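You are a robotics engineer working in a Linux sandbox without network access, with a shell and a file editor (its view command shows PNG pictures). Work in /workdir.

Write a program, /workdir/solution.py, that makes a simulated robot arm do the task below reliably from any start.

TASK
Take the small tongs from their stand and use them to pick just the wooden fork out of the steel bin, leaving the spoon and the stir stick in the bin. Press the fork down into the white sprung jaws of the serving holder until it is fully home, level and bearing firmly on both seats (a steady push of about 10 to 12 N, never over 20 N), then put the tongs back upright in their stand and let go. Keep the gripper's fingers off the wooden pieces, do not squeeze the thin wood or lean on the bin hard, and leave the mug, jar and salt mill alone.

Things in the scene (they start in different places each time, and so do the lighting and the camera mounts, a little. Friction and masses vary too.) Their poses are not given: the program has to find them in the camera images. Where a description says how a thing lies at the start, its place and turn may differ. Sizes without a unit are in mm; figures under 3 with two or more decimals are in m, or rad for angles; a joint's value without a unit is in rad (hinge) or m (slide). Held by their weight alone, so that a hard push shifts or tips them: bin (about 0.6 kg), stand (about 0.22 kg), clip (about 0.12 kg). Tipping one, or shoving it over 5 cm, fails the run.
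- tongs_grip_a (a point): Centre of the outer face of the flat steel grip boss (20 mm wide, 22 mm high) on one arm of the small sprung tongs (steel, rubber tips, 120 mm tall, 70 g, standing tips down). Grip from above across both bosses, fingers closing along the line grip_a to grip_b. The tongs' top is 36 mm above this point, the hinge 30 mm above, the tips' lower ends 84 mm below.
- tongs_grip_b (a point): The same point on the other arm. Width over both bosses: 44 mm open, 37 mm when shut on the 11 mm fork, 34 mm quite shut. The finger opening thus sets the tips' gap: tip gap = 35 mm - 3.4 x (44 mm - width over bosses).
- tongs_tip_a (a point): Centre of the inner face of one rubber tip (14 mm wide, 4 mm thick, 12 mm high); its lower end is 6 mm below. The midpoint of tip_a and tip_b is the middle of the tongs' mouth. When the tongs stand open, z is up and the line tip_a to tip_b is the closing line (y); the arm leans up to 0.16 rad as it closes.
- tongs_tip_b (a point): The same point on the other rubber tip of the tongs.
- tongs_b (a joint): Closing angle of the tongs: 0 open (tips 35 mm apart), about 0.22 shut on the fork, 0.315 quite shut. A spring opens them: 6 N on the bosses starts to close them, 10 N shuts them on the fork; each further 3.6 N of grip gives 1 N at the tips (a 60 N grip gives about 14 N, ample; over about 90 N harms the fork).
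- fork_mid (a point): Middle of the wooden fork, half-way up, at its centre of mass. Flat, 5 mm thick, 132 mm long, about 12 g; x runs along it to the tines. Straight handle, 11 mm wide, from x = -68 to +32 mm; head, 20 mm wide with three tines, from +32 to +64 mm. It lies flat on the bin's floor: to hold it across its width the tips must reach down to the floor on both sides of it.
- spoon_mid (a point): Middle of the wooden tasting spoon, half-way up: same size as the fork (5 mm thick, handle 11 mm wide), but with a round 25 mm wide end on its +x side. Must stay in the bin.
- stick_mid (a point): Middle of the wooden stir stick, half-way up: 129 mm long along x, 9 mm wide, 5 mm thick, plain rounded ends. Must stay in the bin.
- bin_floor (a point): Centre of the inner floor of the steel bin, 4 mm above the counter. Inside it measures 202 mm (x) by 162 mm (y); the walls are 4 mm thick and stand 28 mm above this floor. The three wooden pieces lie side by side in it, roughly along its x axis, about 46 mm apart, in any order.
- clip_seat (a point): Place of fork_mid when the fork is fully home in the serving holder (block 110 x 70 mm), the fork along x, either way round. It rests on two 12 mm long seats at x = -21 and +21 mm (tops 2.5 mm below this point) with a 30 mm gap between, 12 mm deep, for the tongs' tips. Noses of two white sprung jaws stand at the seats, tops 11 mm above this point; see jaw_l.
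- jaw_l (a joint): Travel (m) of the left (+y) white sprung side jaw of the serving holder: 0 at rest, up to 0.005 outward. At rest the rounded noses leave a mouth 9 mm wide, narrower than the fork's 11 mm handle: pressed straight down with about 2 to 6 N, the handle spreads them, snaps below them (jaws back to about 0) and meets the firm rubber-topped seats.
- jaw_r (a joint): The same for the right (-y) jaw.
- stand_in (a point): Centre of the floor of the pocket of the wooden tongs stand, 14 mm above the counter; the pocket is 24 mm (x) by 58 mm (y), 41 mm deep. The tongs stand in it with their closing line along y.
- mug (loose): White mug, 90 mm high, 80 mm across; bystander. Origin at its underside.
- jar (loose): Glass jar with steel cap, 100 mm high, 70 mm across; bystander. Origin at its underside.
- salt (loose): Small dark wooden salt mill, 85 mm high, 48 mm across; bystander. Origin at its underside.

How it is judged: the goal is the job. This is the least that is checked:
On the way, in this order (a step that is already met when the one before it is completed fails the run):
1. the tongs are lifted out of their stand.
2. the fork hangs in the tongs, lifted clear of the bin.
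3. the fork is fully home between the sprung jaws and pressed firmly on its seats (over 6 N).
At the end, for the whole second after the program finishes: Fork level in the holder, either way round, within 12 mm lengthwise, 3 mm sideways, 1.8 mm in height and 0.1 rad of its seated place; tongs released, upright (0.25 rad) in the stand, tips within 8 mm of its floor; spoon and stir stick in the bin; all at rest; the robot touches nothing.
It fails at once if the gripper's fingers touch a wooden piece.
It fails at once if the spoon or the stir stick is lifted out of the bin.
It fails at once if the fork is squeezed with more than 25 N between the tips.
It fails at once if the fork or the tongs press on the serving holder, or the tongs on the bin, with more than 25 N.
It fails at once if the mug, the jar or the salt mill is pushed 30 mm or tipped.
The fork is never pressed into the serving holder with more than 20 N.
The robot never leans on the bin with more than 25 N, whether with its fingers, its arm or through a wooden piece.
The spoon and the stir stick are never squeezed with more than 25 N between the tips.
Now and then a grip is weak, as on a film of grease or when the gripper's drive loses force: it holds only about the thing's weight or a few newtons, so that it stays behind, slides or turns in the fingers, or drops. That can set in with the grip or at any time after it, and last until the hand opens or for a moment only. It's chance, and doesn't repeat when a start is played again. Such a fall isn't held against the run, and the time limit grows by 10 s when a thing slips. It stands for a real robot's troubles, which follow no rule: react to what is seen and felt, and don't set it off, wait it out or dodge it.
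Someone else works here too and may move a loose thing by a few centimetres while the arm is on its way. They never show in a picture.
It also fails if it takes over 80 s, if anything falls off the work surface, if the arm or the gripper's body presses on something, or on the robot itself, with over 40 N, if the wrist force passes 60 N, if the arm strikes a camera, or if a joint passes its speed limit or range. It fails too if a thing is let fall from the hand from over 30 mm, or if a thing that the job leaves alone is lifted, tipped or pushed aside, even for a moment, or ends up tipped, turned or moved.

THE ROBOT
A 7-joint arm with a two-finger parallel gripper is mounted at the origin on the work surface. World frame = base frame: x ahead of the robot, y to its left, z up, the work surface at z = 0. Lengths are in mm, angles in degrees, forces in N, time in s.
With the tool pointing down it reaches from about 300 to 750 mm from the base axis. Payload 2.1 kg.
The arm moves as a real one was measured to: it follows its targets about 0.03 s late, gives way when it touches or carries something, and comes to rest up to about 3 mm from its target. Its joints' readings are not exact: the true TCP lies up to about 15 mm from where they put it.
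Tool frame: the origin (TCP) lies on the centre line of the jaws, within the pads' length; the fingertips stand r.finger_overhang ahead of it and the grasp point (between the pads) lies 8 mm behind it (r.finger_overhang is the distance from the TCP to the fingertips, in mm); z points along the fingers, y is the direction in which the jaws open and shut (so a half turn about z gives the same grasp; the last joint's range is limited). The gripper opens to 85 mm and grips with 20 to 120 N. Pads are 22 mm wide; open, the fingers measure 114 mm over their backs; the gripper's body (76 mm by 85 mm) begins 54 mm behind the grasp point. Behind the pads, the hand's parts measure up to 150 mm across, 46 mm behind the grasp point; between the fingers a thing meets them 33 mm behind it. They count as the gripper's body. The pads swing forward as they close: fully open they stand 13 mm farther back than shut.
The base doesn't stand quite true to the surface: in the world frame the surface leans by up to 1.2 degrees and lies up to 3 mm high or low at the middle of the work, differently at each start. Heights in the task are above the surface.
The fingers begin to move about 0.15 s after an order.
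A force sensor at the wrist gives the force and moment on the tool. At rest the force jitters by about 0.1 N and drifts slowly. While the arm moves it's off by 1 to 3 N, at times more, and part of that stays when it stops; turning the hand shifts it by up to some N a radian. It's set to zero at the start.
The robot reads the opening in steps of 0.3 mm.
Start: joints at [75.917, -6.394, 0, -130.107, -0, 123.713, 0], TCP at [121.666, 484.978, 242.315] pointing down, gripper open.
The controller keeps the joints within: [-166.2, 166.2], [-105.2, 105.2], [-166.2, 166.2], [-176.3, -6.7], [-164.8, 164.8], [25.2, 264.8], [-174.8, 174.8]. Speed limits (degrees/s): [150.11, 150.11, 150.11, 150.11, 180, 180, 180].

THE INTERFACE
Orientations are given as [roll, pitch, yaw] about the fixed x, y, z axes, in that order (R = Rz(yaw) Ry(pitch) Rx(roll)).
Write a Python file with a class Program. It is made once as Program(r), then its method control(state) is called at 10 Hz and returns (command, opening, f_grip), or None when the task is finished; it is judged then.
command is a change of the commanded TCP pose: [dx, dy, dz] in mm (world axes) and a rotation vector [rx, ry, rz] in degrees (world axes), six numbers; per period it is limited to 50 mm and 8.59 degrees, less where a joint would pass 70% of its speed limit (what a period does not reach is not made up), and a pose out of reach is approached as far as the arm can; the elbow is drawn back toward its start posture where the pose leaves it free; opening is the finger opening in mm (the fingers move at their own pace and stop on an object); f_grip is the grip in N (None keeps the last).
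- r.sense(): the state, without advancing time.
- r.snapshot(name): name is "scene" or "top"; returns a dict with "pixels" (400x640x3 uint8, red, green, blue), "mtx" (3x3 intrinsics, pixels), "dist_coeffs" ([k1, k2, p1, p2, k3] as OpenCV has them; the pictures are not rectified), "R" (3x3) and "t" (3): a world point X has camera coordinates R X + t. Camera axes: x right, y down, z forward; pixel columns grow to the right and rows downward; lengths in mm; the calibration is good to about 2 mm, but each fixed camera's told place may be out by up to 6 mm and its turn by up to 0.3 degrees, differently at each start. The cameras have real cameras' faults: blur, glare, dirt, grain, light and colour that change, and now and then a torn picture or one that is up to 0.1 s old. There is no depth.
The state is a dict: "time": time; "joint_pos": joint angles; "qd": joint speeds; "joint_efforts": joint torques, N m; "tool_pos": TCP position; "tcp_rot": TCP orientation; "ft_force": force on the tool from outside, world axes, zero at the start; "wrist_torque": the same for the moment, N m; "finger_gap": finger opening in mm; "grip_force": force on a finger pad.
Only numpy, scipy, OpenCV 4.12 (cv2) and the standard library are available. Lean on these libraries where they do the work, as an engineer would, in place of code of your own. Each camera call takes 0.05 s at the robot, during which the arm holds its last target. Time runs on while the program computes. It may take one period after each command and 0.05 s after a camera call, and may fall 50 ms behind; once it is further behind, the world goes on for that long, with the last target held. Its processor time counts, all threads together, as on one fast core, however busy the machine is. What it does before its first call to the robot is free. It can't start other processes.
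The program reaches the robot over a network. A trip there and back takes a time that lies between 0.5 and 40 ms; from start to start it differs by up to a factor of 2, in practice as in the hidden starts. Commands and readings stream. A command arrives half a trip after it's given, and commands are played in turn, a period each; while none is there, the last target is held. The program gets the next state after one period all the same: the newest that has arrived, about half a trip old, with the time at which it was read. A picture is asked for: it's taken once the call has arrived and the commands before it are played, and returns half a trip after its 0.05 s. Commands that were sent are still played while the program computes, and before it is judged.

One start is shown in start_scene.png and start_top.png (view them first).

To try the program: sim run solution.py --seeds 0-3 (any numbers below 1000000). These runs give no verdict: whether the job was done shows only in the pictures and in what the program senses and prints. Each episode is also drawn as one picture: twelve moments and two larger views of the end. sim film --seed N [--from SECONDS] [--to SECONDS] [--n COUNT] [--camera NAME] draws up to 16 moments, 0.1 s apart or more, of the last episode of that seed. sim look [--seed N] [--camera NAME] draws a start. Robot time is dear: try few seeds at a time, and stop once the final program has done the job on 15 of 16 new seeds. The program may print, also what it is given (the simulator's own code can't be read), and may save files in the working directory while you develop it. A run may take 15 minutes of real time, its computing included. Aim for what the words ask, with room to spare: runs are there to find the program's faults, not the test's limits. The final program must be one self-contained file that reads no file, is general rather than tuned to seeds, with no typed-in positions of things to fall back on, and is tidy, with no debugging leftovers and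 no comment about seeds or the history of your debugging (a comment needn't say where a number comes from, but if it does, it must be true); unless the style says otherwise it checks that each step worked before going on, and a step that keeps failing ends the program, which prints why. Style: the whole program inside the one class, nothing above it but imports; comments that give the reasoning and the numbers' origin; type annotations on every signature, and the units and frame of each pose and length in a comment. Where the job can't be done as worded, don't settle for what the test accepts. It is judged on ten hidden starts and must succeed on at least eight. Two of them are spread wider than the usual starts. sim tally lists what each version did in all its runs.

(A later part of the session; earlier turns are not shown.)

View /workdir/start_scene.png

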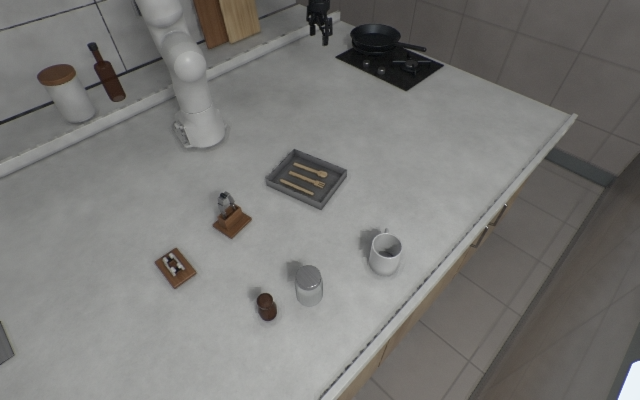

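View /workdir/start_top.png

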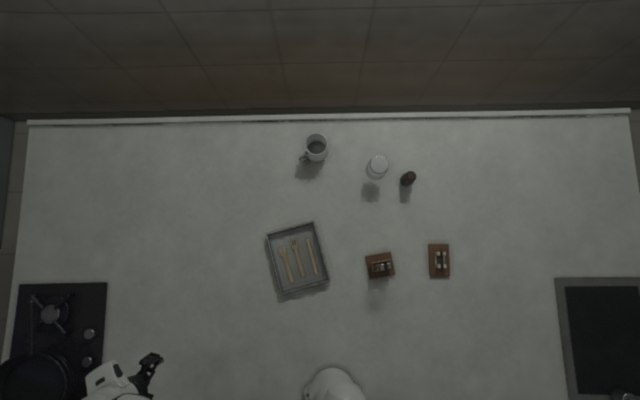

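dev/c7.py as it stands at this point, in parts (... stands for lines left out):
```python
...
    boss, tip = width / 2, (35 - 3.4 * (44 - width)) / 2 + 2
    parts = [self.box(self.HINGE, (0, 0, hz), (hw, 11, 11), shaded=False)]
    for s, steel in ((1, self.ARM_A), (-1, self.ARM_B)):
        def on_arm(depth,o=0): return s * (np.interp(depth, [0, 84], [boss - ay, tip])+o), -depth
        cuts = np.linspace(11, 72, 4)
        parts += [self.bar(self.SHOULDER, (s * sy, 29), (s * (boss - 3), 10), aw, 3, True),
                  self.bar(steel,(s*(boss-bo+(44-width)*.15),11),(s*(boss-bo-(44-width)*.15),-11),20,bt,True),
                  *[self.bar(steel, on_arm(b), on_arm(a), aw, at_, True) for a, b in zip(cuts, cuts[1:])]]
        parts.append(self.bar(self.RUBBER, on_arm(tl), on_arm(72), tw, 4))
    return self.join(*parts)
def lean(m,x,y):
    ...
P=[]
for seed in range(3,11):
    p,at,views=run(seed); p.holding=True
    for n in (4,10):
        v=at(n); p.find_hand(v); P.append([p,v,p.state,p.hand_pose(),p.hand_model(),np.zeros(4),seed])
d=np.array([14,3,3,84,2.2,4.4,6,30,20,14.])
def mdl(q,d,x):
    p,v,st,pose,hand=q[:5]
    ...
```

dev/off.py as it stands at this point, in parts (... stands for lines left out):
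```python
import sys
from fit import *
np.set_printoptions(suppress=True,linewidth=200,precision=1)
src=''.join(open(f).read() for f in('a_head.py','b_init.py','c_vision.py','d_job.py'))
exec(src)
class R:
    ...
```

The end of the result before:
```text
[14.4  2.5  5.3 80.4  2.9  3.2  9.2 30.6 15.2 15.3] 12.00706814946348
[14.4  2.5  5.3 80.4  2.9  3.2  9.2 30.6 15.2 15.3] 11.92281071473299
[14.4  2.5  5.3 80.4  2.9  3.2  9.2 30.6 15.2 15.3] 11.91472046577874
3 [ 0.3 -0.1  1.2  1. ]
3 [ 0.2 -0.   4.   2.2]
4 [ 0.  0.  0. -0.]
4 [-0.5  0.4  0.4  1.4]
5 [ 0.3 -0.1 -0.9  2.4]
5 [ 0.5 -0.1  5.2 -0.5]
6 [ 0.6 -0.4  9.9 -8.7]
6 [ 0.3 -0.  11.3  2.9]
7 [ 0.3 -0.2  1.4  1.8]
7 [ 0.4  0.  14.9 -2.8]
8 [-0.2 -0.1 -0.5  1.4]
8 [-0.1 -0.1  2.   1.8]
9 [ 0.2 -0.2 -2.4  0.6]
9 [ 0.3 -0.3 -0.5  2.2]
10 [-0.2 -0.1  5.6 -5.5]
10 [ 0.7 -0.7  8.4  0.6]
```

View /workdir/pics/z.png

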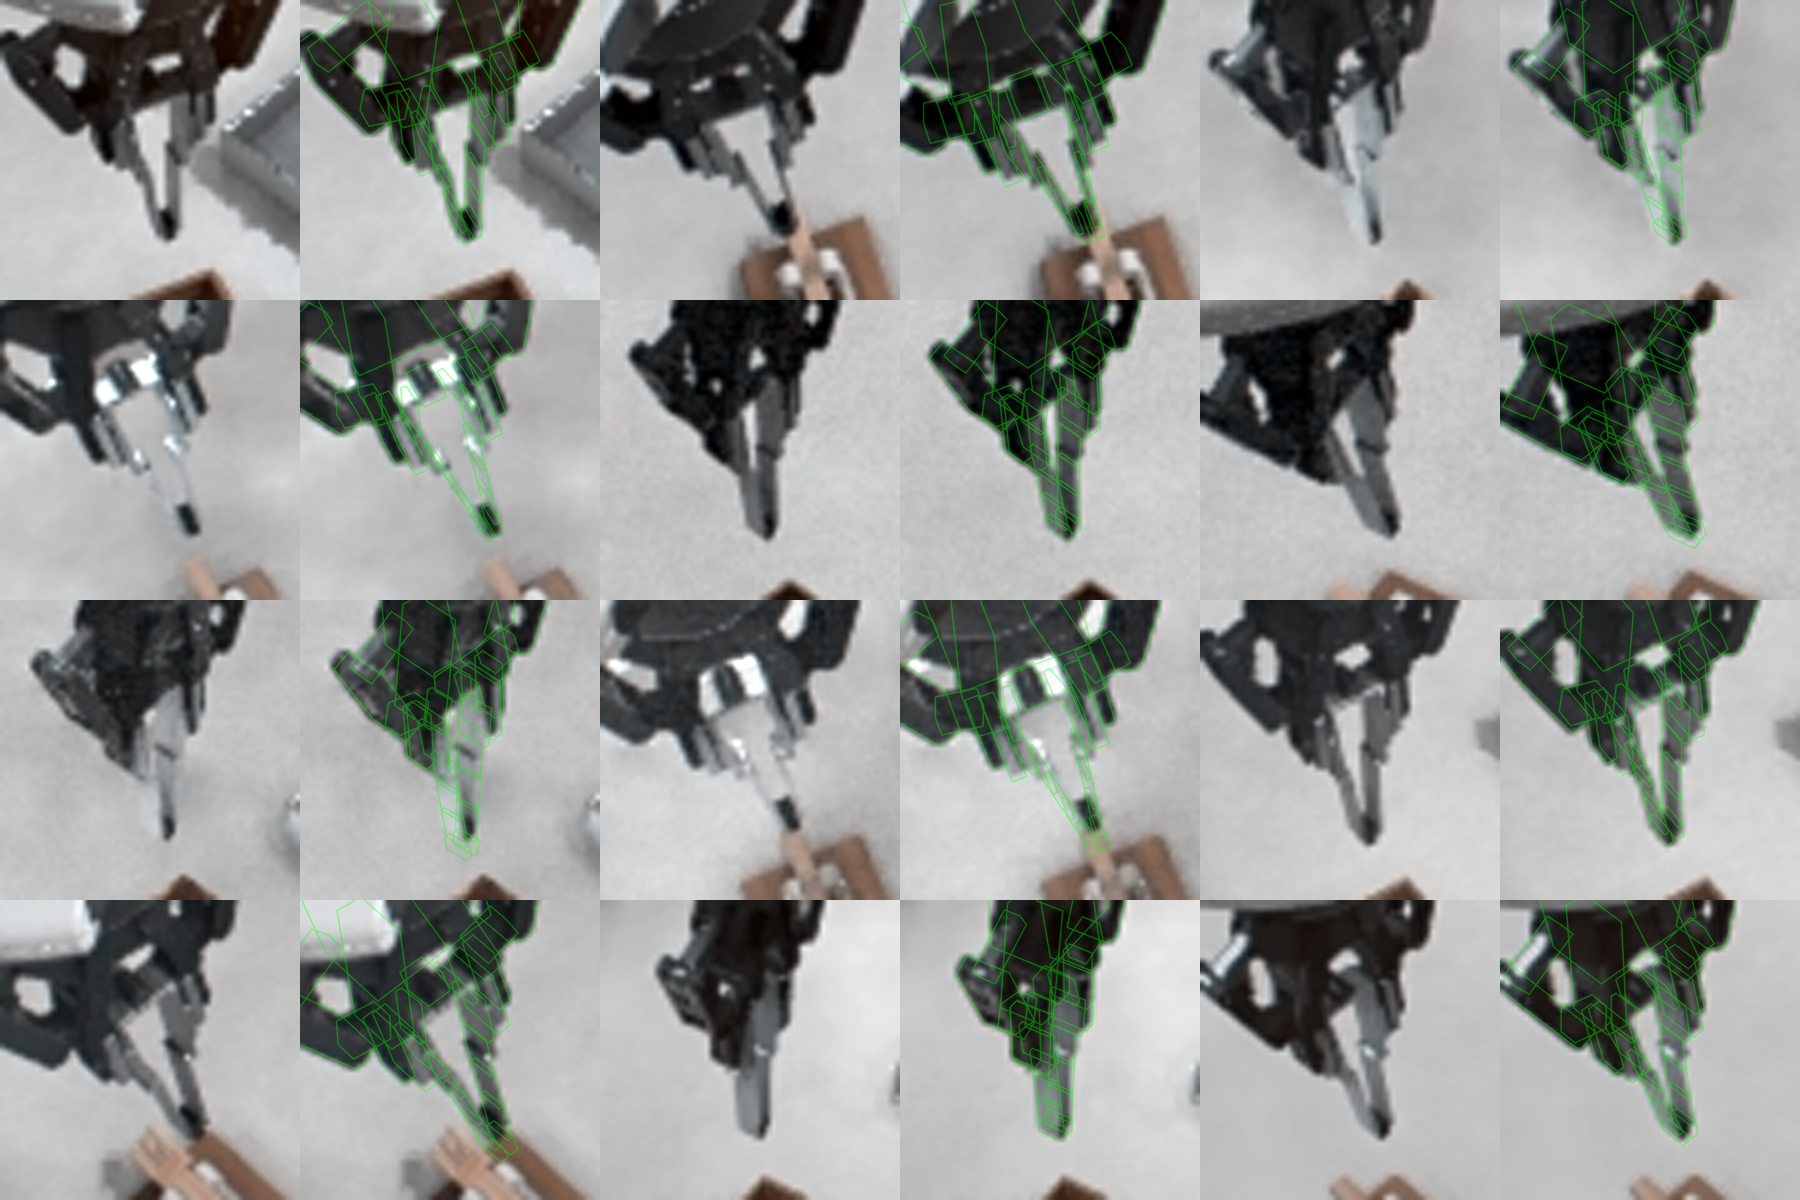

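```bash
cd /workdir/dev; python3 - <<'E'
s=open('c7.py').read()
s=s.replace("hw,tw=d","hw,tw,so,rl=d").replace("np.linspace(11, 72, 4)","np.linspace(11, tl, 5)")
s=s.replace("[boss - ay, tip])+o)","[boss - ay, tip+so])+o)")
s=s.replace("self.bar(self.RUBBER, on_arm(tl), on_arm(72), tw, 4)","self.bar(self.BLACK, on_arm(rl,-so), on_arm(rl-12,-so), tw, 4)")
s=s.replace("d=np.array([14,3,3,84,2.2,4.4,6,30,20,14.])","d=np.array([14,2.5,4,83,2.9,3.5,8,30,16,14.,1.5,84])")
s=s.replace("for n in (4,10):","for n in (4,11):").replace("range(3)","range(4)")
open('c7.py','w').write(s)
E
python3 c7.py
```

```text
[14.6  1.7  5.8 80.6  3.1  2.5 10.2 30.8 13.2 13.9  1.6 80.9] 10.017562272053258
[14.6  1.7  5.8 80.6  3.1  2.5 10.2 30.8 13.2 13.9  1.6 80.9] 9.97117995692627
[14.6  1.7  5.8 80.6  3.1  2.5 10.2 30.8 13.2 13.9  1.6 80.9] 9.967090105523093
[14.6  1.7  5.8 80.6  3.1  2.5 10.2 30.8 13.2 13.9  1.6 80.9] 9.966886079871172
3 [ 0.4 -0.2  0.6  1.7]
3 [ 0.8 -0.2  1.7  0.6]
4 [ 0.1  0.1 -0.7 -0.4]
4 [ 0.8 -0.4  1.4 -1.5]
5 [ 0.3 -0.1 -0.3  1.8]
5 [ 0.1  0.  -0.4  0.7]
6 [ 0.2 -0.2  0.7 -0.1]
6 [ 0.1 -0.2  0.2 -0.5]
7 [ 0.6 -0.4  1.8  1.6]
7 [ 0.6 -0.4  1.   0.8]
8 [ 0.  -0.3 -1.5  3.1]
8 [ 0.  -0.3  0.6  0.7]
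9 [ 0.4 -0.3 -1.7  0.9]
9 [ 0.3 -0.4 -1.1  0.1]
10 [-0.2 -0.1 -3.5  4.6]
10 [ 0.2 -0.1 -2.8  3. ]
```

```bash
cd /workdir/dev; python3 - <<'E'
s=open('c_vision.py').read()
a=s.index('    def tongs_model'); b=s.index('    def hand_model')
s=s[:a]+'''    def tongs_model(self, width: float, length: float = 81.5) -> Model:
        """The tongs at a width over the bosses, down to a length below them; origin between the bosses; mm.

        At full length they are 84 mm, but look about 81.5 in the blurred pictures.
        """
        boss, tip = width / 2, (35 - 3.4 * (44 - width)) / 2 + 2
        parts = [self.box(self.HINGE, (0, 0, 30.5), (14, 11, 11), shaded=False)]
        for s, steel in ((1, self.ARM_A), (-1, self.ARM_B)):
            depths = np.linspace(11, length, 5)
            arm = np.c_[s * np.interp(depths, [0, 84], [boss - 5, tip + 1.6]), -depths]
            parts += [self.bar(self.SHOULDER, (s * 9, 29), (s * (boss - 3), 10), 14, 3, True),
                      self.box(steel, (0, s * (boss - 2.8), 0), (20, 3.5, 22)),
                      *[self.bar(steel, low, high, 14, 2, True) for high, low in zip(arm, arm[1:])]]
            if length > 72:   # the rubber shares the gripper's colour, which keeps the fit on the dark tips
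                parts.append(self.box(self.BLACK, (0, s * (tip + .3), 6 - length), (14, 4, 12), shaded=False))
        return self.join(*parts)

'''+s[b:]
s=s.replace('''        return self.join(*parts)

    # ------------------------------------------------------------------ pictures''','''        return self.place(self.join(*parts), np.zeros(4), self.state["tcp_rot"][1])

    def load_model(self, load: Array) -> Model:
        """What the hand carries (hand frame, mm); see __init__ for the parts of a load."""
        slide, x, y, grip_at, twist = load
        # Under load the fingers read 1.3 mm less than the width over the bosses.
        faces, labels = self.tongs_model(min(self.state["finger_gap"] + 1.3, 44))
        lean = Rotation.from_rotvec(np.array([y, -x, 0]) / self.REACH).as_matrix()
        tongs = faces @ lean.T - [0, 0, slide], labels
        if not self.has_fork:
            return tongs
        fork = self.place(self.models["fork"], (-grip_at, 0, 0, 0))
        return self.join(tongs, self.place(fork, (x, y, -self.REACH - slide, twist)))

    # ------------------------------------------------------------------ pictures''')
s=s.replace('''rounds: int = 10, backdrop: bool = False) -> tuple[Array, float, float]:''','''rounds: int = 10, backdrop: bool = False) -> tuple[Array, float, Array]:''')
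s=s.replace("the remaining cost, and the share of the region's contrast that the model explains.","the remaining cost, and for each layer the share of its contrast that the model explains.")
a=s.index('        start = np.asarray(start, float)'); b=s.index('    # ------------------------------------------------------------------ finding')
s=s[:a]+'''        start = np.asarray(start, float)

        def slopes(d: np.ndarray) -> np.ndarray:
            # Central differences over +-0.6 mm or degrees: wider than a drawing sample, so they are smooth.
            return np.array([residuals(start + 5 * d + e) - residuals(start + 5 * d - e)
                             for e in 0.6 * np.eye(len(d))]).T * 5 / 1.2

        # In units of 5 mm from the start, which is then the solver's first step limit.
        result = least_squares(lambda d: residuals(start + 5 * d), 0 * start, slopes,
                               loss="soft_l1", f_scale=0.02, ftol=3e-3, xtol=0.01, max_nfev=rounds)
        explained = 1 - np.mean(result.fun.reshape(2, -1) ** 2, 1) / (seen * weights).var(0)
        return start + 5 * result.x, result.cost, explained

'''+s[b:]
a=s.index('    def locate(');  b=s.index('    def find_stations')
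s=s[:a]+'''    def locate(self, view: View, model: Model, pose: Array, margin: int = 5) -> tuple[Array, float]:
        """Refine a level wooden thing's pose (seen frame) at a fixed height. Also returns the warmth explained.

        The hand and its load are drawn too when they come into it.
        """
        near = np.linalg.norm(self.hand_pose()[:2] - pose[:2]) < 120
        arm = [self.place(self.join(self.hand_model(), self.load_model(self.load)), self.hand_pose())
               ] if near and self.holding else []
        for _ in range(3):
            (x, y, yaw), _, explained = self.fit(
                view, lambda p: self.join(self.place(model, (p[0], p[1], pose[2], p[2])), *arm), pose[[0, 1, 3]],
                self.surround(view, self.place(model, pose), margin))
            pose, before = np.array([x, y, pose[2], yaw]), pose
            if np.linalg.norm(pose - before) < 4:
                break
        return pose, explained[1]

'''+s[b:]
s=s.replace('''self.place(self.models["wrist"], self.hand_pose())[0]''','''self.place(self.models["wrist"], self.hand_pose(), self.pitch)[0]''')
s=s.replace('''            from_top, self.poses[name] = poses[i, j, costs[i, j].argmin()]
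            self.top_shift[name] = (self.poses[name] - from_top)[:2]
''','''            self.poses[name] = poses[i, j, costs[i, j].argmin()]
''').replace("np.zeros((3, 3, 2, 2, 4))   # piece, name, way round(, camera, pose)","np.zeros((3, 3, 2, 4))   # by piece, name and way round").replace("poses[i, j, k, c] = p[0], p[1], way[2], p[2]","poses[i, j, k] = p[0], p[1], way[2], p[2]   # the scene camera's comes last and stays").replace("rounds=3)","rounds=2)")
s+='''
    def track(self, view: View, name: str, model: Model) -> float:
        """Find the stand or the holder again, as someone may have moved it. Returns how far it has gone (mm)."""
        old = self.poses[name]
        pose, explained = self.locate(view, model, old)
        if explained < 0.85 or np.linalg.norm(pose - old) > 4:
            rough = self.search([view], name, 1, np.repeat(old[:2], 2) + [-70, 70, -70, 70])[0]
            rough[3] = self.nearest_yaw(rough[3], old[3])
            pose, explained = max((pose, explained), self.locate(view, model, rough), key=lambda found: found[1])
        self.note('track', name, pose - old, explained)
        if explained < 0.6:
            raise self.Setback(f"I can't make out the {name}")
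        self.poses[name] = pose
        return float(np.linalg.norm(pose[:2] - old[:2]))

    def find_hand(self, view: View) -> None:
        """Set the bias in x and y so that the hand stands where the picture shows it."""
        hand, pose = self.hand_model(), self.hand_pose()
        (x, y, w, h), mask = self.surround(view, self.place(hand, pose), 3)
        # First slide the dark outline over the picture, up to 14 px (about 40 mm) each way.
        outline = self.draw(view, self.place(hand, pose), (x, y, w, h), np.unique(hand[1]))[..., 0].copy()
        padded = np.pad(np.minimum(view["layers"][..., 0], .8), 14, mode="edge")
        match = cv2.matchTemplate(padded[y:y + h + 28, x:x + w + 28], outline, cv2.TM_CCOEFF_NORMED,
                                  mask=mask.astype(np.uint8))
        shift = np.subtract(cv2.minMaxLoc(np.nan_to_num(match, posinf=0))[3], 14)
        pose[:2] += np.linalg.solve(approx_fprime(pose[:2], lambda p: self.project(view, np.r_[p, pose[2]]), 1), shift)
        whole = self.join(hand, self.load_model(self.load)) if self.holding else hand
        pose[:2], _, explained = self.fit(view, lambda p: self.place(whole, (*p, *pose[2:])), pose[:2],
                                          self.surround(view, self.place(hand, pose), 3), backdrop=True)
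        self.note('hand', self.state["tool_pos"] - pose[:3], explained[0])
        if explained[0] < 0.45:
            raise self.Setback("I can't make out my hand")
        self.biases[self.site] = self.state["tool_pos"] - pose[:3]

    def find_load(self, view: View, free: list[int], starts: list[Array]) -> None:
        """Fit some parts of the load (see __init__), from the best of several whole loads to start with."""
        hand, pose = self.hand_model(), self.hand_pose()
        region = self.surround(view, self.place(self.join(*map(self.load_model, starts)), pose), 4)

        def attempt(start: np.ndarray, rounds: int) -> tuple[float, np.ndarray]:
            load = start.copy()

            def build(params: np.ndarray) -> Program.Model:
                load[free] = params
                return self.place(self.join(hand, self.load_model(load)), pose)

            load[free], cost, _ = self.fit(view, build, start[free], region, rounds, backdrop=True)
            return cost, load

        best = min((attempt(start, 2) for start in starts), key=lambda tried: tried[0])[1]
        self.load = attempt(best, 10)[1]
        self.note('load', free, self.load)

    def check_slide(self, view: View) -> None:
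        """See whether the tongs have slid down in the fingers; the bosses leave the pads after 21 mm."""
        before = self.load
        self.find_load(view, [0], [np.r_[slide, before[1:]] for slide in (-4, 0, 5, 10, 15, 20)])
        if abs(self.load[0] - before[0]) < 5:   # less than that may be the tongs' lean, or the fit's error
            self.load = before

    def find_fork_over_holder(self, view: View) -> None:
        """Fit the carried fork and the holder under it together."""
        hand, pose = self.hand_model(), self.hand_pose()

        def parts(p: np.ndarray) -> tuple[np.ndarray, np.ndarray]:
            return np.r_[self.load[0], p[:2], self.load[3], p[2]], np.r_[p[3:5], 0, p[5]]

        def build(p: np.ndarray) -> Program.Model:
            load, holder = parts(p)
            return self.join(self.place(self.join(hand, self.load_model(load)), pose),
                             self.place(self.models["holder"], holder))

        for _ in range(3):
            start = np.r_[self.load[[1, 2, 4]], self.poses["holder"][[0, 1, 3]]]
            wood = self.join(self.place(self.models["fork"], self.carried_fork()),
                             self.place(self.models["holder"], self.poses["holder"]))
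            found, _, explained = self.fit(view, build, start, self.surround(view, wood, 4))
            self.load, self.poses["holder"] = parts(found)
            self.note('both', self.load, found[3:] - start[3:], explained)
            if abs(found - start).max() < 3:
                break
        if explained[1] < 0.6:
            raise self.Setback("I can't make out the fork over the holder")

    def fork_in_holder(self, view: View, holder: Array) -> tuple[Array, float]:
        """Where the fork is in the holder's own frame, if at seat height: [x, y, yaw], and the warmth explained.

        holder is the holder's rough pose as this view has it.
        """
        def build(p: np.ndarray) -> Program.Model:
            fork = self.place(self.models["fork"], (p[0], p[1], self.SEAT_TOP, p[2]))
            return self.place(self.join(self.models["holder"], fork), (p[3], p[4], 0, p[5]))

        found = np.r_[0, 0, self.nearest_turn(self.poses["fork"][3] - holder[3]), holder[[0, 1, 3]]]
        for _ in range(2):
            found, _, explained = self.fit(view, build, found, self.surround(view, build(found), 4))
        # The block alone explains most of the warmth, so the fork must also beat its absence.
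        region = self.surround(view, build(found), 2)
        empty = self.fit(view, lambda p: self.place(self.models["holder"], (*p, 0, found[5])), found[3:5], region, 1)[1]
        share = 1 - self.fit(view, lambda p: build(np.r_[found[:3], p, found[5]]), found[3:5], region, 1)[1] / empty
        self.note('in holder', view['camera'], found[:3], explained, share)
        return found[:3], share

    def tongs_in_stand(self, view: View) -> Array | None:
        """x, y (mm, seen frame) of the standing tongs' bosses; None if the stand looks empty."""
        stand, tongs = self.poses["stand"], self.tongs_model(44, 43)
        base = self.place(self.models["stand"], stand)

        def build(p: np.ndarray) -> Program.Model:
            return self.join(base, self.place(self.place(tongs, (*p, self.BOSS, 0)), stand))

        starts = [np.array([x, 0.]) for x in (0, -9, 9)]   # they can lean that far across the pocket
        region = self.surround(view, self.place(self.place(tongs, (0, 0, self.BOSS, 0)), stand), 5)
        shift, cost, _ = min((self.fit(view, build, start, region) for start in starts), key=lambda found: found[1])
        empty = self.fit(view, lambda p: self.place(self.models["stand"], (*p, *stand[2:])), stand[:2], region, 1)[1]
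        self.note('in stand', shift, cost / empty)
        return stand[:2] + self.rotate(shift, stand[3]) if cost < 0.75 * empty else None

    def free_spot(self, top: View) -> Array:
        """x, y (mm, seen frame) of bare counter 110 mm from the stand, if possible on the robot's side."""
        centre = self.poses["stand"][:2]
        spots = []
        for turn in range(-90, 91, 15):
            spot = centre - self.rotate(110 * centre / np.linalg.norm(centre), turn)
            patch = self.plan_view(top, np.repeat(spot - self.top_shift["stand"], 2) + [-50, 50, -65, 65], 10, 3)
            clutter = abs(patch - cv2.GaussianBlur(patch, (0, 0), 3)).mean((0, 1)) @ [1, 5]
            spots.append((clutter + abs(turn) / 6000 + (np.linalg.norm(spot) < 300), *spot))
        return np.array(min(spots)[1:])
'''
open('c_vision.py','w').write(s)
s=open('a_head.py').read()
s=s.replace("HINGE, RUBBER, WOOD, BLACK, PAD = range(15)","HINGE, WOOD, BLACK, PAD = range(14)").replace("[.5, 0], [.2, 0], [.95","[.5, 0], [.95")
s=s.replace("hand frame   origin at the TCP, z up the hand, y along the closing line.","hand frame   origin at the TCP, z straight up, y along the closing line.")
s=s.replace("from collections.abc","from collections import Counter\nfrom collections.abc")
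open('a_head.py','w').write(s)
E
cat > b_init.py <<'E'

    # Heights above the counter, mm.
    BIN_FLOOR, BIN_RIM = 4, 32
    POCKET_FLOOR, POCKET_RIM = 14, 55
    BOSS = 98           # of the standing tongs' bosses
    SEAT_TOP = 24       # block 12 (from trial pictures) + seats 12
    NOSE_TOUCH = 35.5   # of the fork's underside when its edges meet the round noses, whose tops are at 37.5
    CARRY = 215         # of the TCP in transit: the tongs' tips then pass 30 mm over the jar

    REACH = 84       # mm from the TCP down to the tips' ends. TCP level with the bosses leaves 5 mm to the palm.
    GRIP_AT = -3.5   # mm along the fork: its head must clear the noses (-5) and its middle stay within 12
    GRIP = 60        # N; 14 N at the tips
    PRESS = 11       # N
    # Finger openings, mm. SHUT is well past the shut tongs, so that the full grip builds up.
    # AJAR leaves the tips 30 mm apart, while the spring's 6 N still holds the tongs in the hand.
    SHUT, AJAR = 20, 42.7

    def __init__(self, r: Any) -> None:
        cv2.setNumThreads(1)
        self.r = r
        self.models = self.make_models()
        self.loaded_stand = self.join(self.models["stand"], self.place(self.tongs_model(44, 43), (0, 0, self.BOSS, 0)))
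        self.poses: dict[str, np.ndarray] = {}       # seen frame
        self.top_shift: dict[str, np.ndarray] = {}   # mm: a thing's x, y by the scene camera less by the top one
        self.first: Program.View = {}                # the first scene picture
        # mm: robot frame less seen frame. It changes over the counter, so each work site has its own.
        self.site, self.biases = "stand", {"stand": np.zeros(3)}
        # The load, in the hand frame (mm, degrees): how far the tongs have slid down, their tips' x and y,
        # where along the fork the tips grip, and the fork's yaw.
        self.load = np.zeros(5)
        self.pitch = 0.0       # degrees by which the hand leans about its closing line to keep the tongs upright
        self.opening = 85.0    # mm, as ordered
        self.tare = 0.0        # N: the upward force read just before the last touch
        self.slack = 0         # periods for which the fingers have felt nothing
        self.holding = self.has_fork = self.seated = False
        self.slipped = False    # the grip has given way, and should be let go and taken afresh
        self.fork_lost = False  # the fork may no longer lie where it was last seen
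        self.takes = 0          # of the tongs, so far
        self.state = r.sense()
        self.home = self.hand_pose()   # from here the arm hides nothing from either camera
        self.job = self.run()

    def control(self, state: dict[str, Any]) -> tuple[Array, float, float] | None:
        self.state = state
        command = next(self.job, None)
        return None if command is None else (command, self.opening, self.GRIP)

    # ------------------------------------------------------------------ geometry

    @staticmethod
    def rotate(xy: Array | tuple, yaw: float) -> Array:
        return Rotation.from_euler("z", yaw, degrees=True).apply([*xy, 0])[:2]

    @staticmethod
    def nearest_yaw(yaw: float, to: float = 0) -> float:
        """yaw or its opposite, whichever is nearer to another yaw; degrees."""
        return to + (yaw - to + 90) % 180 - 90

    @staticmethod
    def nearest_turn(angle: float) -> float:
        """The multiple of 180 degrees nearest to an angle."""
        return 180 * np.round(angle / 180)

    def hand_pose(self) -> Array:
        """The TCP's pose, seen frame."""
        return np.r_[self.state["tool_pos"] - self.biases[self.site], self.state["tcp_rot"][2]]

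    def tips(self) -> Array:
        """The middle of the tips' lower ends (mm, seen frame)."""
        hand = self.hand_pose()
        return hand[:3] + np.r_[self.rotate(self.load[1:3], hand[3]), -self.REACH - self.load[0]]

    def for_tips(self, xy: Array, z: float, yaw: float) -> Array:
        """The TCP pose that brings the tips to x, y, z; all in the seen frame."""
        return np.r_[xy - self.rotate(self.load[1:3], yaw), z + self.REACH + self.load[0], yaw]

    def carried_fork(self) -> Array:
        """The pose of the fork in the tongs, seen frame."""
        yaw = self.hand_pose()[3] + self.load[4]
        return np.r_[self.tips() - np.r_[self.rotate((self.load[3], 0), yaw), 0], yaw]

    def visit(self, site: str) -> None:
        """Switch to a work site's bias; a new site starts with the stand's."""
        self.biases.setdefault(site, self.biases["stand"].copy())
        self.site = site

    def set_height(self, z: float) -> None:
        """A touch has shown the tips to be at height z (mm, seen frame): slide the bias along the line of sight."""
        ray = self.tips() - self.first["eye"]
        self.note('height', z - self.tips()[2])
        self.biases[self.site] -= ray * (z - self.tips()[2]) / ray[2]
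E
cat > d_job.py <<'E'

    def note(self, *a): pass

    # ------------------------------------------------------------------ moving

    def step(self, command: Array) -> Steps:
        """One control period, after which the fingers must still hold what they should."""
        yield command
        if not self.holding:
            return
        # At full grip the fingers read about 32.7 mm on the shut tongs and 35.5 mm with the fork in them.
        gap = self.state["finger_gap"]
        self.slack = self.slack + 1 if self.state["grip_force"] < 0.3 and gap < 43.5 else 0
        if gap < 30 or self.slack > 3:
            self.fork_lost |= self.has_fork
            self.holding = self.has_fork = False
            raise self.Setback("the tongs slipped out of my fingers")
        if self.has_fork and not 34.2 < gap < 38:
            self.has_fork, self.fork_lost, self.slipped = False, True, gap >= 38
            raise self.Setback("the fork slipped out of the tongs")

    def wait(self, periods: int) -> Steps:
        for _ in range(periods):
            yield from self.step(np.zeros(6))

    def move(self, goal: Array | tuple, speed: float = 300, within: float = np.inf) -> Steps:
        """Go straight to a TCP pose (seen frame) at a mean speed (mm/s), then trim until within some mm of it."""
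        turn = Rotation.from_euler("xyz", [180, self.pitch, goal[3]], degrees=True)
        calm = self.state["ft_force"]
        for _ in range(3):
            now = Rotation.from_euler("xyz", self.state["tcp_rot"], degrees=True)
            change = np.r_[goal[:3] - self.hand_pose()[:3], (turn * now.inv()).as_rotvec(degrees=True)]
            periods = int(max(10 * np.linalg.norm(change[:3]) / speed + 2, np.linalg.norm(change[3:]) / 4))
            for share in np.diff(-np.cos(np.linspace(0, np.pi, periods + 1)) / 2):
                yield from self.step(change * share)
                force = self.state["ft_force"]
                if min(np.linalg.norm(force), np.linalg.norm(force - calm)) > 8:   # motion alone gives about 3 N
                    yield -change * share
                    raise self.Setback("I bumped into something")
            yield from self.wait(2)
            if np.linalg.norm(goal[:3] - self.hand_pose()[:3]) < within:
                return

    def rise(self, z: float, speed: float = 200) -> Steps:
        """Go straight up or down to TCP height z (mm, seen frame)."""
        x, y, _, yaw = self.hand_pose()
        yield from self.move((x, y, z, yaw), speed)

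    def touch(self, goal: Array, doubt: float, speed: float, force: float) -> Steps:
        """Sink toward a TCP pose (seen frame) until the upward force has grown by some N.

        Contact is expected within doubt (mm) of the pose's height, where the speed (mm/s) applies;
        above that it is 25 mm/s. Returns how far above the pose the contact came, in mm.
        """
        recent = [self.state["ft_force"][2]] * 3
        while (miss := goal[:3] - self.hand_pose()[:3])[2] < doubt + 5:
            # The arm drifts about 1 mm sideways as it starts; steer that out.
            sink = 2.5 if -miss[2] > doubt + 4 else speed / 10
            yield from self.step(np.r_[np.clip(0.3 * miss[:2], -.3, .3), -sink, 0, 0, 0])
            self.tare = np.median(recent[-8:])   # the sensor's offset wanders, so only a quick rise counts
            if self.push() > force:
                yield from self.wait(1)
                return self.hand_pose()[2] - goal[2]
            recent.append(self.state["ft_force"][2])
        raise self.Setback(f"I felt nothing where I expected to, at the {self.site}")

    def push(self) -> float:
        """The downward push (N) since the last touch."""
        return self.state["ft_force"][2] - self.tare

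    def unload(self) -> Steps:
        """Ease off until the contact force is gone; the arm gives way like a spring of 2 to 4 N/mm."""
        for _ in range(20):
            if self.push() < 0.6:
                return
            yield from self.step(np.r_[0, 0, np.clip(0.2 * self.push(), .5, 1.5), 0, 0, 0])

    def fingers(self, opening: float) -> Steps:
        """Order an opening (mm) and wait until the fingers stand still.

        Where they work the tongs they go at 15 mm/s: the tips move 3.4 times as fast, and would flick things.
        """
        start, end = np.clip([self.state["finger_gap"], opening], 34, 48)
        for self.opening in np.linspace(start, end, int(abs(end - start) / 1.5), endpoint=False):
            yield from self.wait(1)
        self.opening = opening
        yield from self.wait(2)
        for _ in range(15):
            before = self.state["finger_gap"]
            yield from self.wait(1)
            if abs(self.state["finger_gap"] - before) < 0.2:
                break

    # ------------------------------------------------------------------ the tongs

    def feel_counter(self, top: View) -> Steps:
        """Touch the counter beside the stand with shut fingers, which fixes the height there."""
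        self.opening = 0
        yaw = self.nearest_yaw(self.poses["stand"][3])
        spot = self.free_spot(top)
        yield from self.move((*spot, 190, yaw), 400)
        if self.track(self.look(), "stand", self.loaded_stand) > 10:
            spot = self.free_spot(top)
            yield from self.move((*spot, 190, yaw))
        # The arm's 15 mm and the counter's lean make the height uncertain by about 22 mm.
        goal = np.r_[spot, self.r.finger_overhang, yaw]
        yield from self.move(goal + [0, 0, 28, 0], 200)
        yield from self.wait(1)
        self.biases["stand"][2] += yield from self.touch(goal, 25, 14, 2.5)
        self.note('counter', self.biases)
        self.opening = 80
        yield from self.rise(165)

    def take_tongs(self) -> Steps:
        """Grip the standing tongs across their bosses and lift them out."""
        self.visit("stand")
        self.opening, self.pitch, self.load = 80, 0.0, np.zeros(5)
        for _ in range(4):
            stand = self.poses["stand"]
            yield from self.move((*stand[:2], 165, self.nearest_yaw(stand[3])))
            view = self.look()
            self.find_hand(view)
            if self.track(view, "stand", self.loaded_stand) < 8:
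                break
        # Until they have been handled, the tongs stand in the middle of the pocket.
        xy = self.tongs_in_stand(view) if self.takes else self.poses["stand"][:2]
        if xy is None:
            raise self.GiveUp("the tongs have fallen outside their stand, and I can't pick up lying tongs")
        self.takes += 1
        yaw = self.nearest_yaw(self.poses["stand"][3])
        yield from self.move((*xy, 152, yaw))
        yield from self.move((*xy, self.BOSS, yaw), 80, within=1)
        # The tips would drag the stand if they closed on its floor: take a light hold, lift a little, then shut.
        yield from self.fingers(50)
        yield from self.fingers(self.AJAR)
        if self.state["grip_force"] < 2:
            self.opening = 80
            raise self.Setback("my fingers did not find the tongs")
        self.holding, self.slipped, self.slack = True, False, 0
        yield from self.rise(self.BOSS + 3)
        yield from self.shut_tongs()
        yield from self.rise(self.CARRY, 150)

    def shut_tongs(self) -> Steps:
        yield from self.fingers(self.SHUT)
        if self.state["grip_force"] < self.GRIP / 2:
            self.slipped = True
            raise self.Setback("the grip is weak")

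    def return_tongs(self) -> Steps:
        """Stand the tongs in their pocket and let go."""
        self.visit("stand")
        for z in (self.CARRY - self.REACH, self.POCKET_RIM + 25):
            stand = self.poses["stand"]
            yaw = self.nearest_yaw(stand[3])
            yield from self.move(self.for_tips(stand[:2], z, yaw))
            view = self.look()
            self.find_hand(view)
            self.check_slide(view)
            self.track(view, "stand", self.models["stand"])
        self.find_load(view, [1, 2], [self.load])
        self.load[2] = 0   # the tongs lean sideways only while shut
        xy = self.poses["stand"][:2]
        yield from self.move(self.for_tips(xy, self.POCKET_RIM + 10, yaw), 100, within=1)
        # Shut, they find the pocket easily; they open above its floor, so as not to drag the stand.
        floor = self.for_tips(xy, self.POCKET_FLOOR, yaw)
        calm = self.state["ft_force"][2]
        while self.tips()[2] > self.POCKET_FLOOR + 14:
            yield from self.step(np.r_[0, 0, -2.5 if self.tips()[2] > self.POCKET_RIM - 8 else -5, 0, 0, 0])
            if self.state["ft_force"][2] - calm > 3:
                raise self.Setback("the tongs missed the pocket")
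        yield from self.fingers(self.AJAR)
        self.note('floor', (yield from self.touch(floor, 8, 10, 1.5)))
        yield from self.unload()
        self.holding = self.slipped = False
        yield from self.fingers(75)
        yield from self.rise(165)

    # ------------------------------------------------------------------ the fork

    def find_fork_again(self) -> Steps:
        """Stand aside and look for the fork. Returns whether it lies along the holder's jaws."""
        yield from self.move(self.home, 400)
        scene, top = self.look(), self.look("top")
        self.track(scene, "holder", self.models["holder"])
        (x, y, yaw), share = self.fork_in_holder(scene, self.poses["holder"])
        if share > 0.2 and abs(x) < 20 and abs(y) < 8 and abs(self.nearest_yaw(yaw)) < 8:
            return True
        self.find_fork(scene, top)
        self.fork_lost = False
        return False

    def sight_fork(self) -> tuple[Array, float]:
        """Look at the hand and the lying fork. Returns x, y (mm, seen frame) and yaw for the tips."""
        view, old = self.look(), self.poses["fork"]
        self.find_hand(view)
        fork, explained = self.locate(view, self.models["fork"], old, 3)
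        self.note('fork', fork - old, explained)
        if explained < 0.5 or np.linalg.norm(fork - old) > 8:
            self.fork_lost = True
            raise self.Setback("the fork is not where I saw it")
        self.poses["fork"] = fork
        return fork[:2] + self.rotate((self.GRIP_AT, 0), fork[3]), self.nearest_yaw(fork[3])

    def pick_fork(self) -> Steps:
        """Straddle the fork with the tips down on the floor, shut the tongs and lift it."""
        self.visit("bin")
        fork = self.poses["fork"]
        xy, yaw = fork[:2], self.nearest_yaw(fork[3])
        yield from self.move((*xy, self.CARRY, yaw))
        self.inspect_tongs()
        self.opening = self.AJAR
        yield from self.move(self.for_tips(xy, self.BIN_RIM + 14, yaw), 150)
        self.load[2] = 0   # the tongs lean sideways only while shut
        # The first touch corrects the height, and with it the aim; a second one must agree.
        for tries in range(4):
            xy, yaw = self.sight_fork()
            yield from self.move(self.for_tips(xy, self.tips()[2], yaw), 80)
            early = yield from self.touch(self.for_tips(xy, self.BIN_FLOOR, yaw), 10, 6 if tries else 9, 1.3)
            self.set_height(self.BIN_RIM if early > 18 else self.BIN_FLOOR)
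            yield from self.unload()
            if tries and abs(early) < 1.5:
                break
            yield from self.rise(self.hand_pose()[2] + (8 if early > 18 else 2.5))
        else:
            raise self.Setback("the tips did not get down to the floor beside the fork")
        self.fork_lost = True
        yield from self.shut_tongs()
        self.note('gap', self.state["finger_gap"])
        if not 34.6 < self.state["finger_gap"] < 36.8:
            yield from self.fingers(self.AJAR)
            raise self.Setback("the tongs did not shut on the fork's handle")
        self.has_fork, self.fork_lost = True, False
        self.load[3:] = self.GRIP_AT, self.nearest_turn(self.poses["fork"][3] - yaw)
        yield from self.rise(self.CARRY, 150)
        # Over the bin the camera sees the fork from the side, which shows best where along it the tips are.
        view = self.look()
        self.find_hand(view)
        self.check_slide(view)
        self.find_load(view, [1, 2, 3, 4], [self.load + [0, 0, y, 0, 0] for y in (0, -4, 4)])

    def inspect_tongs(self) -> None:
        """Measure, from the side, how the empty tongs hang in the fingers."""
        view = self.look()
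        self.find_hand(view)
        self.find_load(view, [0, 1], [np.r_[slide, x, 0, 0, 0] for slide in (0, 8, 16) for x in (0, -10, 10)])
        if self.load[0] > 9:
            self.slipped = True
            raise self.Setback("the tongs have slid down in my fingers")
        if abs(self.load[1]) > 6:   # they are askew: lean the hand the other way
            self.pitch += np.degrees(np.arctan2(self.load[1], self.REACH))
            self.load[1] = 0
        if abs(self.load[0]) < 5:
            self.load[0] = 0

    def aim_at_holder(self, z: float, nudge: tuple = (0, 0)) -> Array:
        """Look, and return the TCP pose (seen frame) that lines the fork up with the jaws at height z.

        nudge is x, y in the holder's frame; mm.
        """
        view = self.look()
        self.find_hand(view)
        self.find_fork_over_holder(view)
        holder, fork = self.poses["holder"], self.carried_fork()
        fork_yaw = self.nearest_yaw(holder[3], fork[3])
        # An error in the grip's place is shared between the tips (8 mm of room) and the fork (8.5 mm).
        lengthwise = self.rotate(((self.load[3] - self.GRIP_AT) / 2, 0), fork_yaw)
        goal = self.for_tips(holder[:2] + lengthwise + self.rotate(nudge, holder[3]), z, fork_yaw - self.load[4])
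        goal[3] = (goal[3] + 180) % 360 - 180
        self.note('aim', self.rotate(goal[:2] - self.hand_pose()[:2], -holder[3]), goal[3] - self.hand_pose()[3])
        return goal

    def press(self, firm_below: float) -> Steps:
        """Push down until PRESS has been steady for 0.8 s. False if stopped above TCP height firm_below (mm)."""
        steady = 0
        for _ in range(100):
            error = self.push() - self.PRESS
            steady = steady + 1 if abs(error) < 0.8 else 0
            if error > -1 and self.hand_pose()[2] > firm_below:
                return False
            if steady == 8:
                return True
            # At most 7 mm/s, so that meeting the seats adds under 6 N before the next reading counts.
            yield from self.step(np.r_[0, 0, np.clip(0.12 * error, -.7, .7), 0, 0, 0])
        return False

    def seat_fork(self) -> Steps:
        """Bring the fork over the holder, press it home and let go of it."""
        self.visit("holder")
        holder = self.poses["holder"]
        yield from self.move((*holder[:2], self.CARRY, self.nearest_yaw(holder[3])))
        view = self.look()
        self.find_hand(view)
        self.check_slide(view)
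        self.track(view, "holder", self.models["holder"])
        for _ in range(3):
            holder = self.poses["holder"]
            yield from self.move(self.for_tips(holder[:2], self.NOSE_TOUCH + 22, self.nearest_yaw(holder[3])), 150)
            if self.track(self.look(), "holder", self.models["holder"]) < 6:
                break
        goal = self.aim_at_holder(self.NOSE_TOUCH)
        yield from self.move(goal + [0, 0, 10, 0], 80)
        early = yield from self.touch(goal, 10, 8, 1.0)
        if early > -8:   # any lower, and the fork has already slipped past the noses unfelt
            self.set_height(self.NOSE_TOUCH)
        # Should the fork catch on a nose although it looks lined up, try a little to each side.
        for nudge in ((0, 0), (0, 0), (0, 2), (0, -2), (4, 0), (-4, 0)):
            if self.tips()[2] > self.NOSE_TOUCH - 8:
                yield from self.unload()
                yield from self.rise(self.hand_pose()[2] + 3)
                for _ in range(3):
                    goal = self.aim_at_holder(self.NOSE_TOUCH, nudge)
                    shift = np.linalg.norm(goal[:2] - self.hand_pose()[:2])
                    yield from self.move(goal + [0, 0, 4, 0], 80)
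                    if shift < 4:
                        break
                yield from self.touch(goal, 10, 6, 1.0)
            # From the noses it is 11.5 mm down to the seats.
            home = yield from self.press(goal[2] - 8)
            depth = goal[2] - self.hand_pose()[2]
            self.note('pressed', home, depth, self.push())
            if home:
                break
        else:
            raise self.GiveUp("the fork will not go down between the jaws")
        self.poses["fork"] = self.carried_fork()
        self.has_fork, self.fork_lost = False, True
        yield from self.unload()
        yield from self.fingers(self.AJAR - 1.5)
        yield from self.rise(goal[2] + 15, 80)
        yield from self.shut_tongs()
        yield from self.rise(self.CARRY)
        if depth > 15:
            raise self.Setback("something slid during the press")
        self.check_seated(self.look())

    def check_seated(self, scene: View) -> None:
        (x, y, yaw), share = self.fork_in_holder(scene, self.poses["holder"])
        if share < 0.2 or abs(x) > 12 or abs(y) > 3 or abs(self.nearest_yaw(yaw)) > 5:
            raise self.Setback("the fork does not look seated")
        self.seated = True

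    def push_fork_home(self) -> Steps:
        """Press a fork that already lies along the jaws onto its seats, with the shut tips on its middle."""
        self.visit("holder")
        holder = self.poses["holder"]
        yaw, lying = self.nearest_yaw(holder[3]), self.NOSE_TOUCH + 5
        yield from self.move((*holder[:2], self.CARRY + 20, yaw), 400)
        view = self.look()
        self.find_hand(view)
        self.check_slide(view)
        self.find_load(view, [1, 2], [self.load])
        goal = self.for_tips(holder[:2], lying, yaw)
        yield from self.move(goal + [0, 0, 12, 0], 120, within=1)
        yield from self.touch(goal - [0, 0, 6, 0], 14, 9, 1.0)
        home = yield from self.press(goal[2] - 7)
        self.note('pushed', home, goal[2] - self.hand_pose()[2], self.push())
        yield from self.unload()
        yield from self.rise(self.CARRY)
        if not home:
            raise self.Setback("the fork will not go down between the jaws")
        self.check_seated(self.look())

    # ------------------------------------------------------------------ the job

    def back_off(self) -> Steps:
        """After a setback: go straight up, without pulling the holder along or hitting the stand's walls."""
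        yield from self.wait(2)
        if self.has_fork and self.site == "holder" and self.tips()[2] < self.NOSE_TOUCH - 3:
            self.poses["fork"] = self.carried_fork()
            self.has_fork, self.fork_lost = False, True
            yield from self.unload()
            yield from self.fingers(self.AJAR - 1.5)
        if not self.holding:
            yield from self.fingers(80)
        yield from self.rise(max(self.CARRY, self.hand_pose()[2]), 120)
        if self.holding:
            yield from self.fingers(self.SHUT)

    def work(self) -> Steps:
        """Do whatever is left of the job."""
        if "fork" not in self.poses:
            self.first, top = self.look(), self.look("top")
            self.find_stations(self.first, top)
            self.find_fork(self.first, top)
            self.note(self.poses, self.top_shift)
            yield from self.feel_counter(top)
        while not self.seated:
            if self.holding and self.slipped and not self.has_fork:
                yield from self.return_tongs()
            if not self.holding:
                yield from self.take_tongs()
            if self.fork_lost and (yield from self.find_fork_again()):
                yield from self.push_fork_home()
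                continue
            if not self.has_fork:
                yield from self.pick_fork()
            yield from self.seat_fork()
        if self.holding:
            yield from self.return_tongs()
        yield from self.rise(self.CARRY)
        if self.tongs_in_stand(self.look()) is None:
            raise self.GiveUp("the tongs are not in their stand")

    def run(self) -> Steps:
        """Work, and take the job up again after each setback, unless the same one has come three times."""
        setbacks: Counter[str] = Counter()
        while True:
            try:
                if setbacks:
                    yield from self.back_off()
                yield from self.work()
                print("Done: the fork is seated and the tongs are back in their stand.")
                return
            except self.Setback as why:
                print(f"Setback at {self.state['time']:.1f} s: {why}.")
                setbacks[str(why)] += 1
                if setbacks[str(why)] == 3:
                    print(f"Giving up: three times {why}.")
                    return
            except self.GiveUp as why:
                print(f"Giving up: {why}.")
                return
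E
cat > t2.py <<'E'
from off import *
import time
Program.note=lambda s,*a:print('   ',*[round(float(x),2) if isinstance(x,(float,np.floating)) else x for x in a])
class R:
    finger_overhang=11
    def sense(s): return dict(tool_pos=np.zeros(3),tcp_rot=np.zeros(3))
import off; off.R=R
for seed in map(int,sys.argv[1:]):
    p,at0,views=run(seed); print(seed); t=time.time()
    def at(n):
        v=at0(n); p.biases['stand']=p.bias; return v
    p.tongs_in_stand(at(3)); p.tongs_in_stand(at(12)); p.holding=True;  p.tongs_in_stand(at(11))
    v=at(4); p.look=lambda:v; p.inspect_tongs()
    p.has_fork=True; p.load=np.r_[0,0,0,-3,p.nearest_turn(p.poses['fork'][3])]
    v=at(7); p.find_hand(v); p.check_slide(v); p.find_load(v,[1,2,3,4],[p.load+[0,0,y,0,0] for y in(0,-4,4)])
    p.track(v,'holder',p.models['holder'])
    for n in(8,9):
        h=p.poses['holder']; v=at(n); p.poses['holder']=h
        if n==8: p.track(v,'holder',p.models['holder'])
        p.aim_at_holder(35)
    p.has_fork=False
    p.fork_in_holder(at(10),p.poses['holder']);p.fork_in_holder(at(12),p.poses['holder']); p.fork_in_holder(at(5),views[5][3]['holder'])
    print('   t',time.time()-t)
E
sed -i 's/precision=1/precision=2/' off.py; for a in "3 4" "5 6" "7 8" "9 10"; do python3 t2.py $a > "/tmp/o$a" 2>&1 & done; wait; cat /tmp/o3* /tmp/o5* /tmp/o7* /tmp/o9* | grep -v hand
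```

```text
3
    in stand [-0.88 -0.13] 0.31
    in stand [-1.21 -0.47] 0.29
    in stand [12.38 -3.69] 0.77
    load [0, 1] [0 0 0 0 0]
    load [0] [ 0.71  0.    0.   -3.   -0.  ]
    load [1, 2, 3, 4] [ 0.    3.79  1.46 -6.04 -4.02]
    track holder [-12.97  21.1    0.    -0.36] 0.96
    track holder [ 0.84 -0.39  0.   -0.01] 0.96
    both [ 0.    3.35  1.81 -6.04 -2.94] [-0.01  0.01  0.18] [0.67 0.96]
    aim [-4.01 -3.85] 3.7
    both [ 0.   -0.17  1.77 -6.04 -2.22] [-0.22 -0.03  0.07] [0.65 0.9 ]
    both [ 0.   -0.49  1.82 -6.04 -2.81] [ 0.14 -0.06  0.19] [0.65 0.9 ]
    aim [-4.87  0.31] -0.51
    in holder scene [ 1.3  -0.08  0.68] [0.56 0.92] 0.16
    in holder scene [ 3.26 -0.28  0.91] [0.7  0.94] 0.28
    in holder scene [ 18.06 -20.32   4.04] [0.73 0.93] -0.21
   t 3.7806167602539062
4
    in stand [-0.12  0.75] 0.36
    in stand [-0.34 -0.44] 0.37
    in stand [-29.82   5.06] 0.6
    load [0, 1] [0 0 0 0 0]
    load [0] [-5.5  0.   0.  -3.  -0. ]
    load [1, 2, 3, 4] [-5.5   1.59  2.13 -1.76 -0.69]
    track holder [-0.38  0.02  0.   -0.03] 0.97
    track holder [ 0.02  0.16  0.   -0.04] 0.95
    both [-5.5   4.1   1.83 -1.76 -0.8 ] [-0.23 -0.25  0.1 ] [0.79 0.97]
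    aim [-7.01  1.49] 0.73
    both [-5.5   4.1   1.83 -1.76 -0.8 ] [ 0. -0.  0.] [0.77 0.96]
    aim [-4.31  1.06] -0.29
    in holder scene [-1.33 -0.16 -0.16] [0.79 0.97] 0.39
    in holder scene [-2.14 -0.31 -0.35] [0.82 0.97] 0.4
    in holder scene [ 2.27 -0.89  0.94] [0.76 0.94] -0.47
   t 2.1206204891204834
5
    in stand [-0.65  0.3 ] 0.24
    in stand [-1.98 -0.43] 0.27
    in stand [-27.75  10.59] 0.46
    load [0, 1] [0 0 0 0 0]
    load [0] [-1.78  0.    0.   -3.   -0.  ]
    load [1, 2, 3, 4] [ 0.    2.16  2.51 -6.59 -0.51]
    track holder [-0.15 -0.06  0.   -0.28] 0.97
    track holder [ 0. -0.  0.  0.] 0.95
    both [ 0.    4.27  2.96 -6.59 -1.79] [ 0.2  -0.06  0.17] [0.84 0.95]
    aim [-7.66 -2.44] 1.98
    both [ 0.    1.79  3.38 -6.59 -1.43] [ 0.9  -0.56  0.34] [0.82 0.95]
    aim [2.29 0.4 ] 0.09
    in holder scene [ 2.02  0.55 -0.41] [0.83 0.95] 0.43
    in holder scene [ 2.88  0.45 -0.58] [0.83 0.95] 0.38
    in holder scene [-0.09 -0.86  1.19] [0.83 0.91] -0.61
   t 2.64624285697937
6
    in stand [ 0.05 -0.1 ] 0.43
    in stand [-0.29 -1.65] 0.47
    in stand [-29.7   14.09] 0.65
    load [0, 1] [0 0 0 0 0]
    load [0] [-4.  0.  0. -3.  0.]
    load [1, 2, 3, 4] [ 0.    2.11  5.05  0.82 -0.67]
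    track holder [ 0.11  0.23  0.   -0.07] 0.96
    track holder [-0.01  0.15  0.    0.02] 0.95
    both [ 0.    1.47  3.83  0.82 -0.92] [ 0.1  -0.11 -0.04] [0.75 0.96]
    aim [-4.48 -1.3 ] 0.88
    both [ 0.    2.34  3.69  0.82 -0.56] [0.42 0.23 0.75] [0.77 0.94]
    aim [-3.11  0.72] 0.07
    in holder scene [ 8.22 -0.41  0.29] [0.76 0.96] 0.34
    in holder scene [ 6.98 -0.31  0.18] [0.83 0.97] 0.38
    in holder scene [-0. -0. -0.] [0.78 0.94] -0.38
   t 2.282256603240967
7
    in stand [ 0.17 -0.56] 0.27
    in stand [-0.08 -0.6 ] 0.31
    in stand [-23.18  -0.3 ] 0.6
    load [0, 1] [0 0 0 0 0]
    load [0] [ -4.   0.   0.  -3. 180.]
    load [1, 2, 3, 4] [  0.     2.63   2.22  -7.52 179.55]
    track holder [0. 0. 0. 0.] 0.95
    track holder [ 1.15 -0.14  0.   -0.42] 0.93
    both [  0.     3.03   2.39  -7.52 179.64] [-0.15  0.   -0.05] [0.88 0.93]
    aim [-0.29 -2.11] 0.33
    both [  0.     4.36   2.49  -7.52 180.43] [ 0.51 -0.81 -0.31] [0.85 0.93]
    aim [-7.42  0.62] -1.12
    in holder scene [ -2.72   1.17 179.26] [0.76 0.93] 0.46
    in holder scene [ -3.45   0.81 179.82] [0.84 0.95] 0.49
    in holder scene [  4.73  -1.03 180.27] [0.86 0.92] -0.36
   t 2.6440975666046143
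8
    in stand [-1.1  1.7] 0.43
    in stand [-2.48  1.32] 0.23
    in stand [-25.52  20.95] 0.34
    load [0, 1] [0 0 0 0 0]
    load [0] [-1.73  0.    0.   -3.    0.  ]
    load [1, 2, 3, 4] [ 0.    1.4   1.51 -4.56 -0.63]
    track holder [0. 0. 0. 0.] 0.98
    track holder [ 9.39 12.61  0.    0.12] 0.96
    both [ 0.    1.4   1.52 -4.56 -0.63] [0. 0. 0.] [0.83 0.96]
    aim [7.68 8.15] 1.07
    both [ 0.   -0.07  1.94 -4.56 -0.94] [ 0.23 -1.01 -0.07] [0.82 0.96]
    aim [ 2.2  -0.05] -0.1
    in holder scene [ 4.35  0.18 -0.1 ] [0.84 0.98] 0.43
    in holder scene [ 3.82  0.51 -0.11] [0.83 0.98] 0.42
    in holder scene [ 3.2  -2.43 -2.64] [0.85 0.95] -0.58
   t 2.503385066986084
9
    in stand [-0.13  0.38] 0.32
    in stand [-0.22  0.2 ] 0.31
    in stand [-25.53  -0.85] 0.59
    load [0, 1] [0 0 0 0 0]
    load [0] [-1.17  0.    0.   -3.    0.  ]
    load [1, 2, 3, 4] [ 0.    1.24  1.37 -7.87 -0.43]
    track holder [-19.39 -10.85   0.    -0.38] 0.97
    track holder [ 0.51 -0.27  0.    0.03] 0.97
    both [ 0.    0.39  2.2  -7.87 -0.9 ] [-0.09  0.1  -0.  ] [0.8  0.97]
    aim [-3.63 -0.22] 0.74
    both [ 0.   -0.03  2.09 -7.87 -0.62] [ 0.83 -0.34  0.86] [0.8  0.96]
    aim [3.49 0.33] 0.13
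    in holder scene [ 2.46  0.57 -0.03] [0.75 0.95] 0.41
    in holder scene [ 2.77  0.35 -0.25] [0.77 0.96] 0.42
    in holder scene [17.17  3.09  0.1 ] [0.8  0.93] -0.62
   t 3.970585584640503
10
    in stand [-0.78  0.04] 0.31
    in stand [-2.69 -0.58] 0.26
    in stand [-25.25  20.97] 0.33
    load [0, 1] [0 0 0 0 0]
    load [0] [-2.39  0.    0.   -3.   -0.  ]
    load [1, 2, 3, 4] [ 0.    1.08  3.52 -4.21 -1.83]
    track holder [0. 0. 0. 0.] 0.98
    track holder [0.62 0.06 0.   0.12] 0.97
    both [ 0.    1.28  4.05 -4.21 -2.54] [ 0.16 -0.04  0.12] [0.79 0.97]
    aim [-3.16 -1.96] 3.01
    both [ 0.    1.74  3.88 -4.21 -1.91] [ 0.83 -1.32  0.49] [0.8  0.96]
    aim [-0.01  0.26] -0.76
    in holder scene [ 0.64  0.52 -0.26] [0.78 0.96] 0.42
    in holder scene [ 0.62  0.4  -0.2 ] [0.81 0.95] 0.43
    in holder scene [ 8.55 -6.   -3.08] [0.84 0.95] -0.58
   t 3.2727837562561035
```

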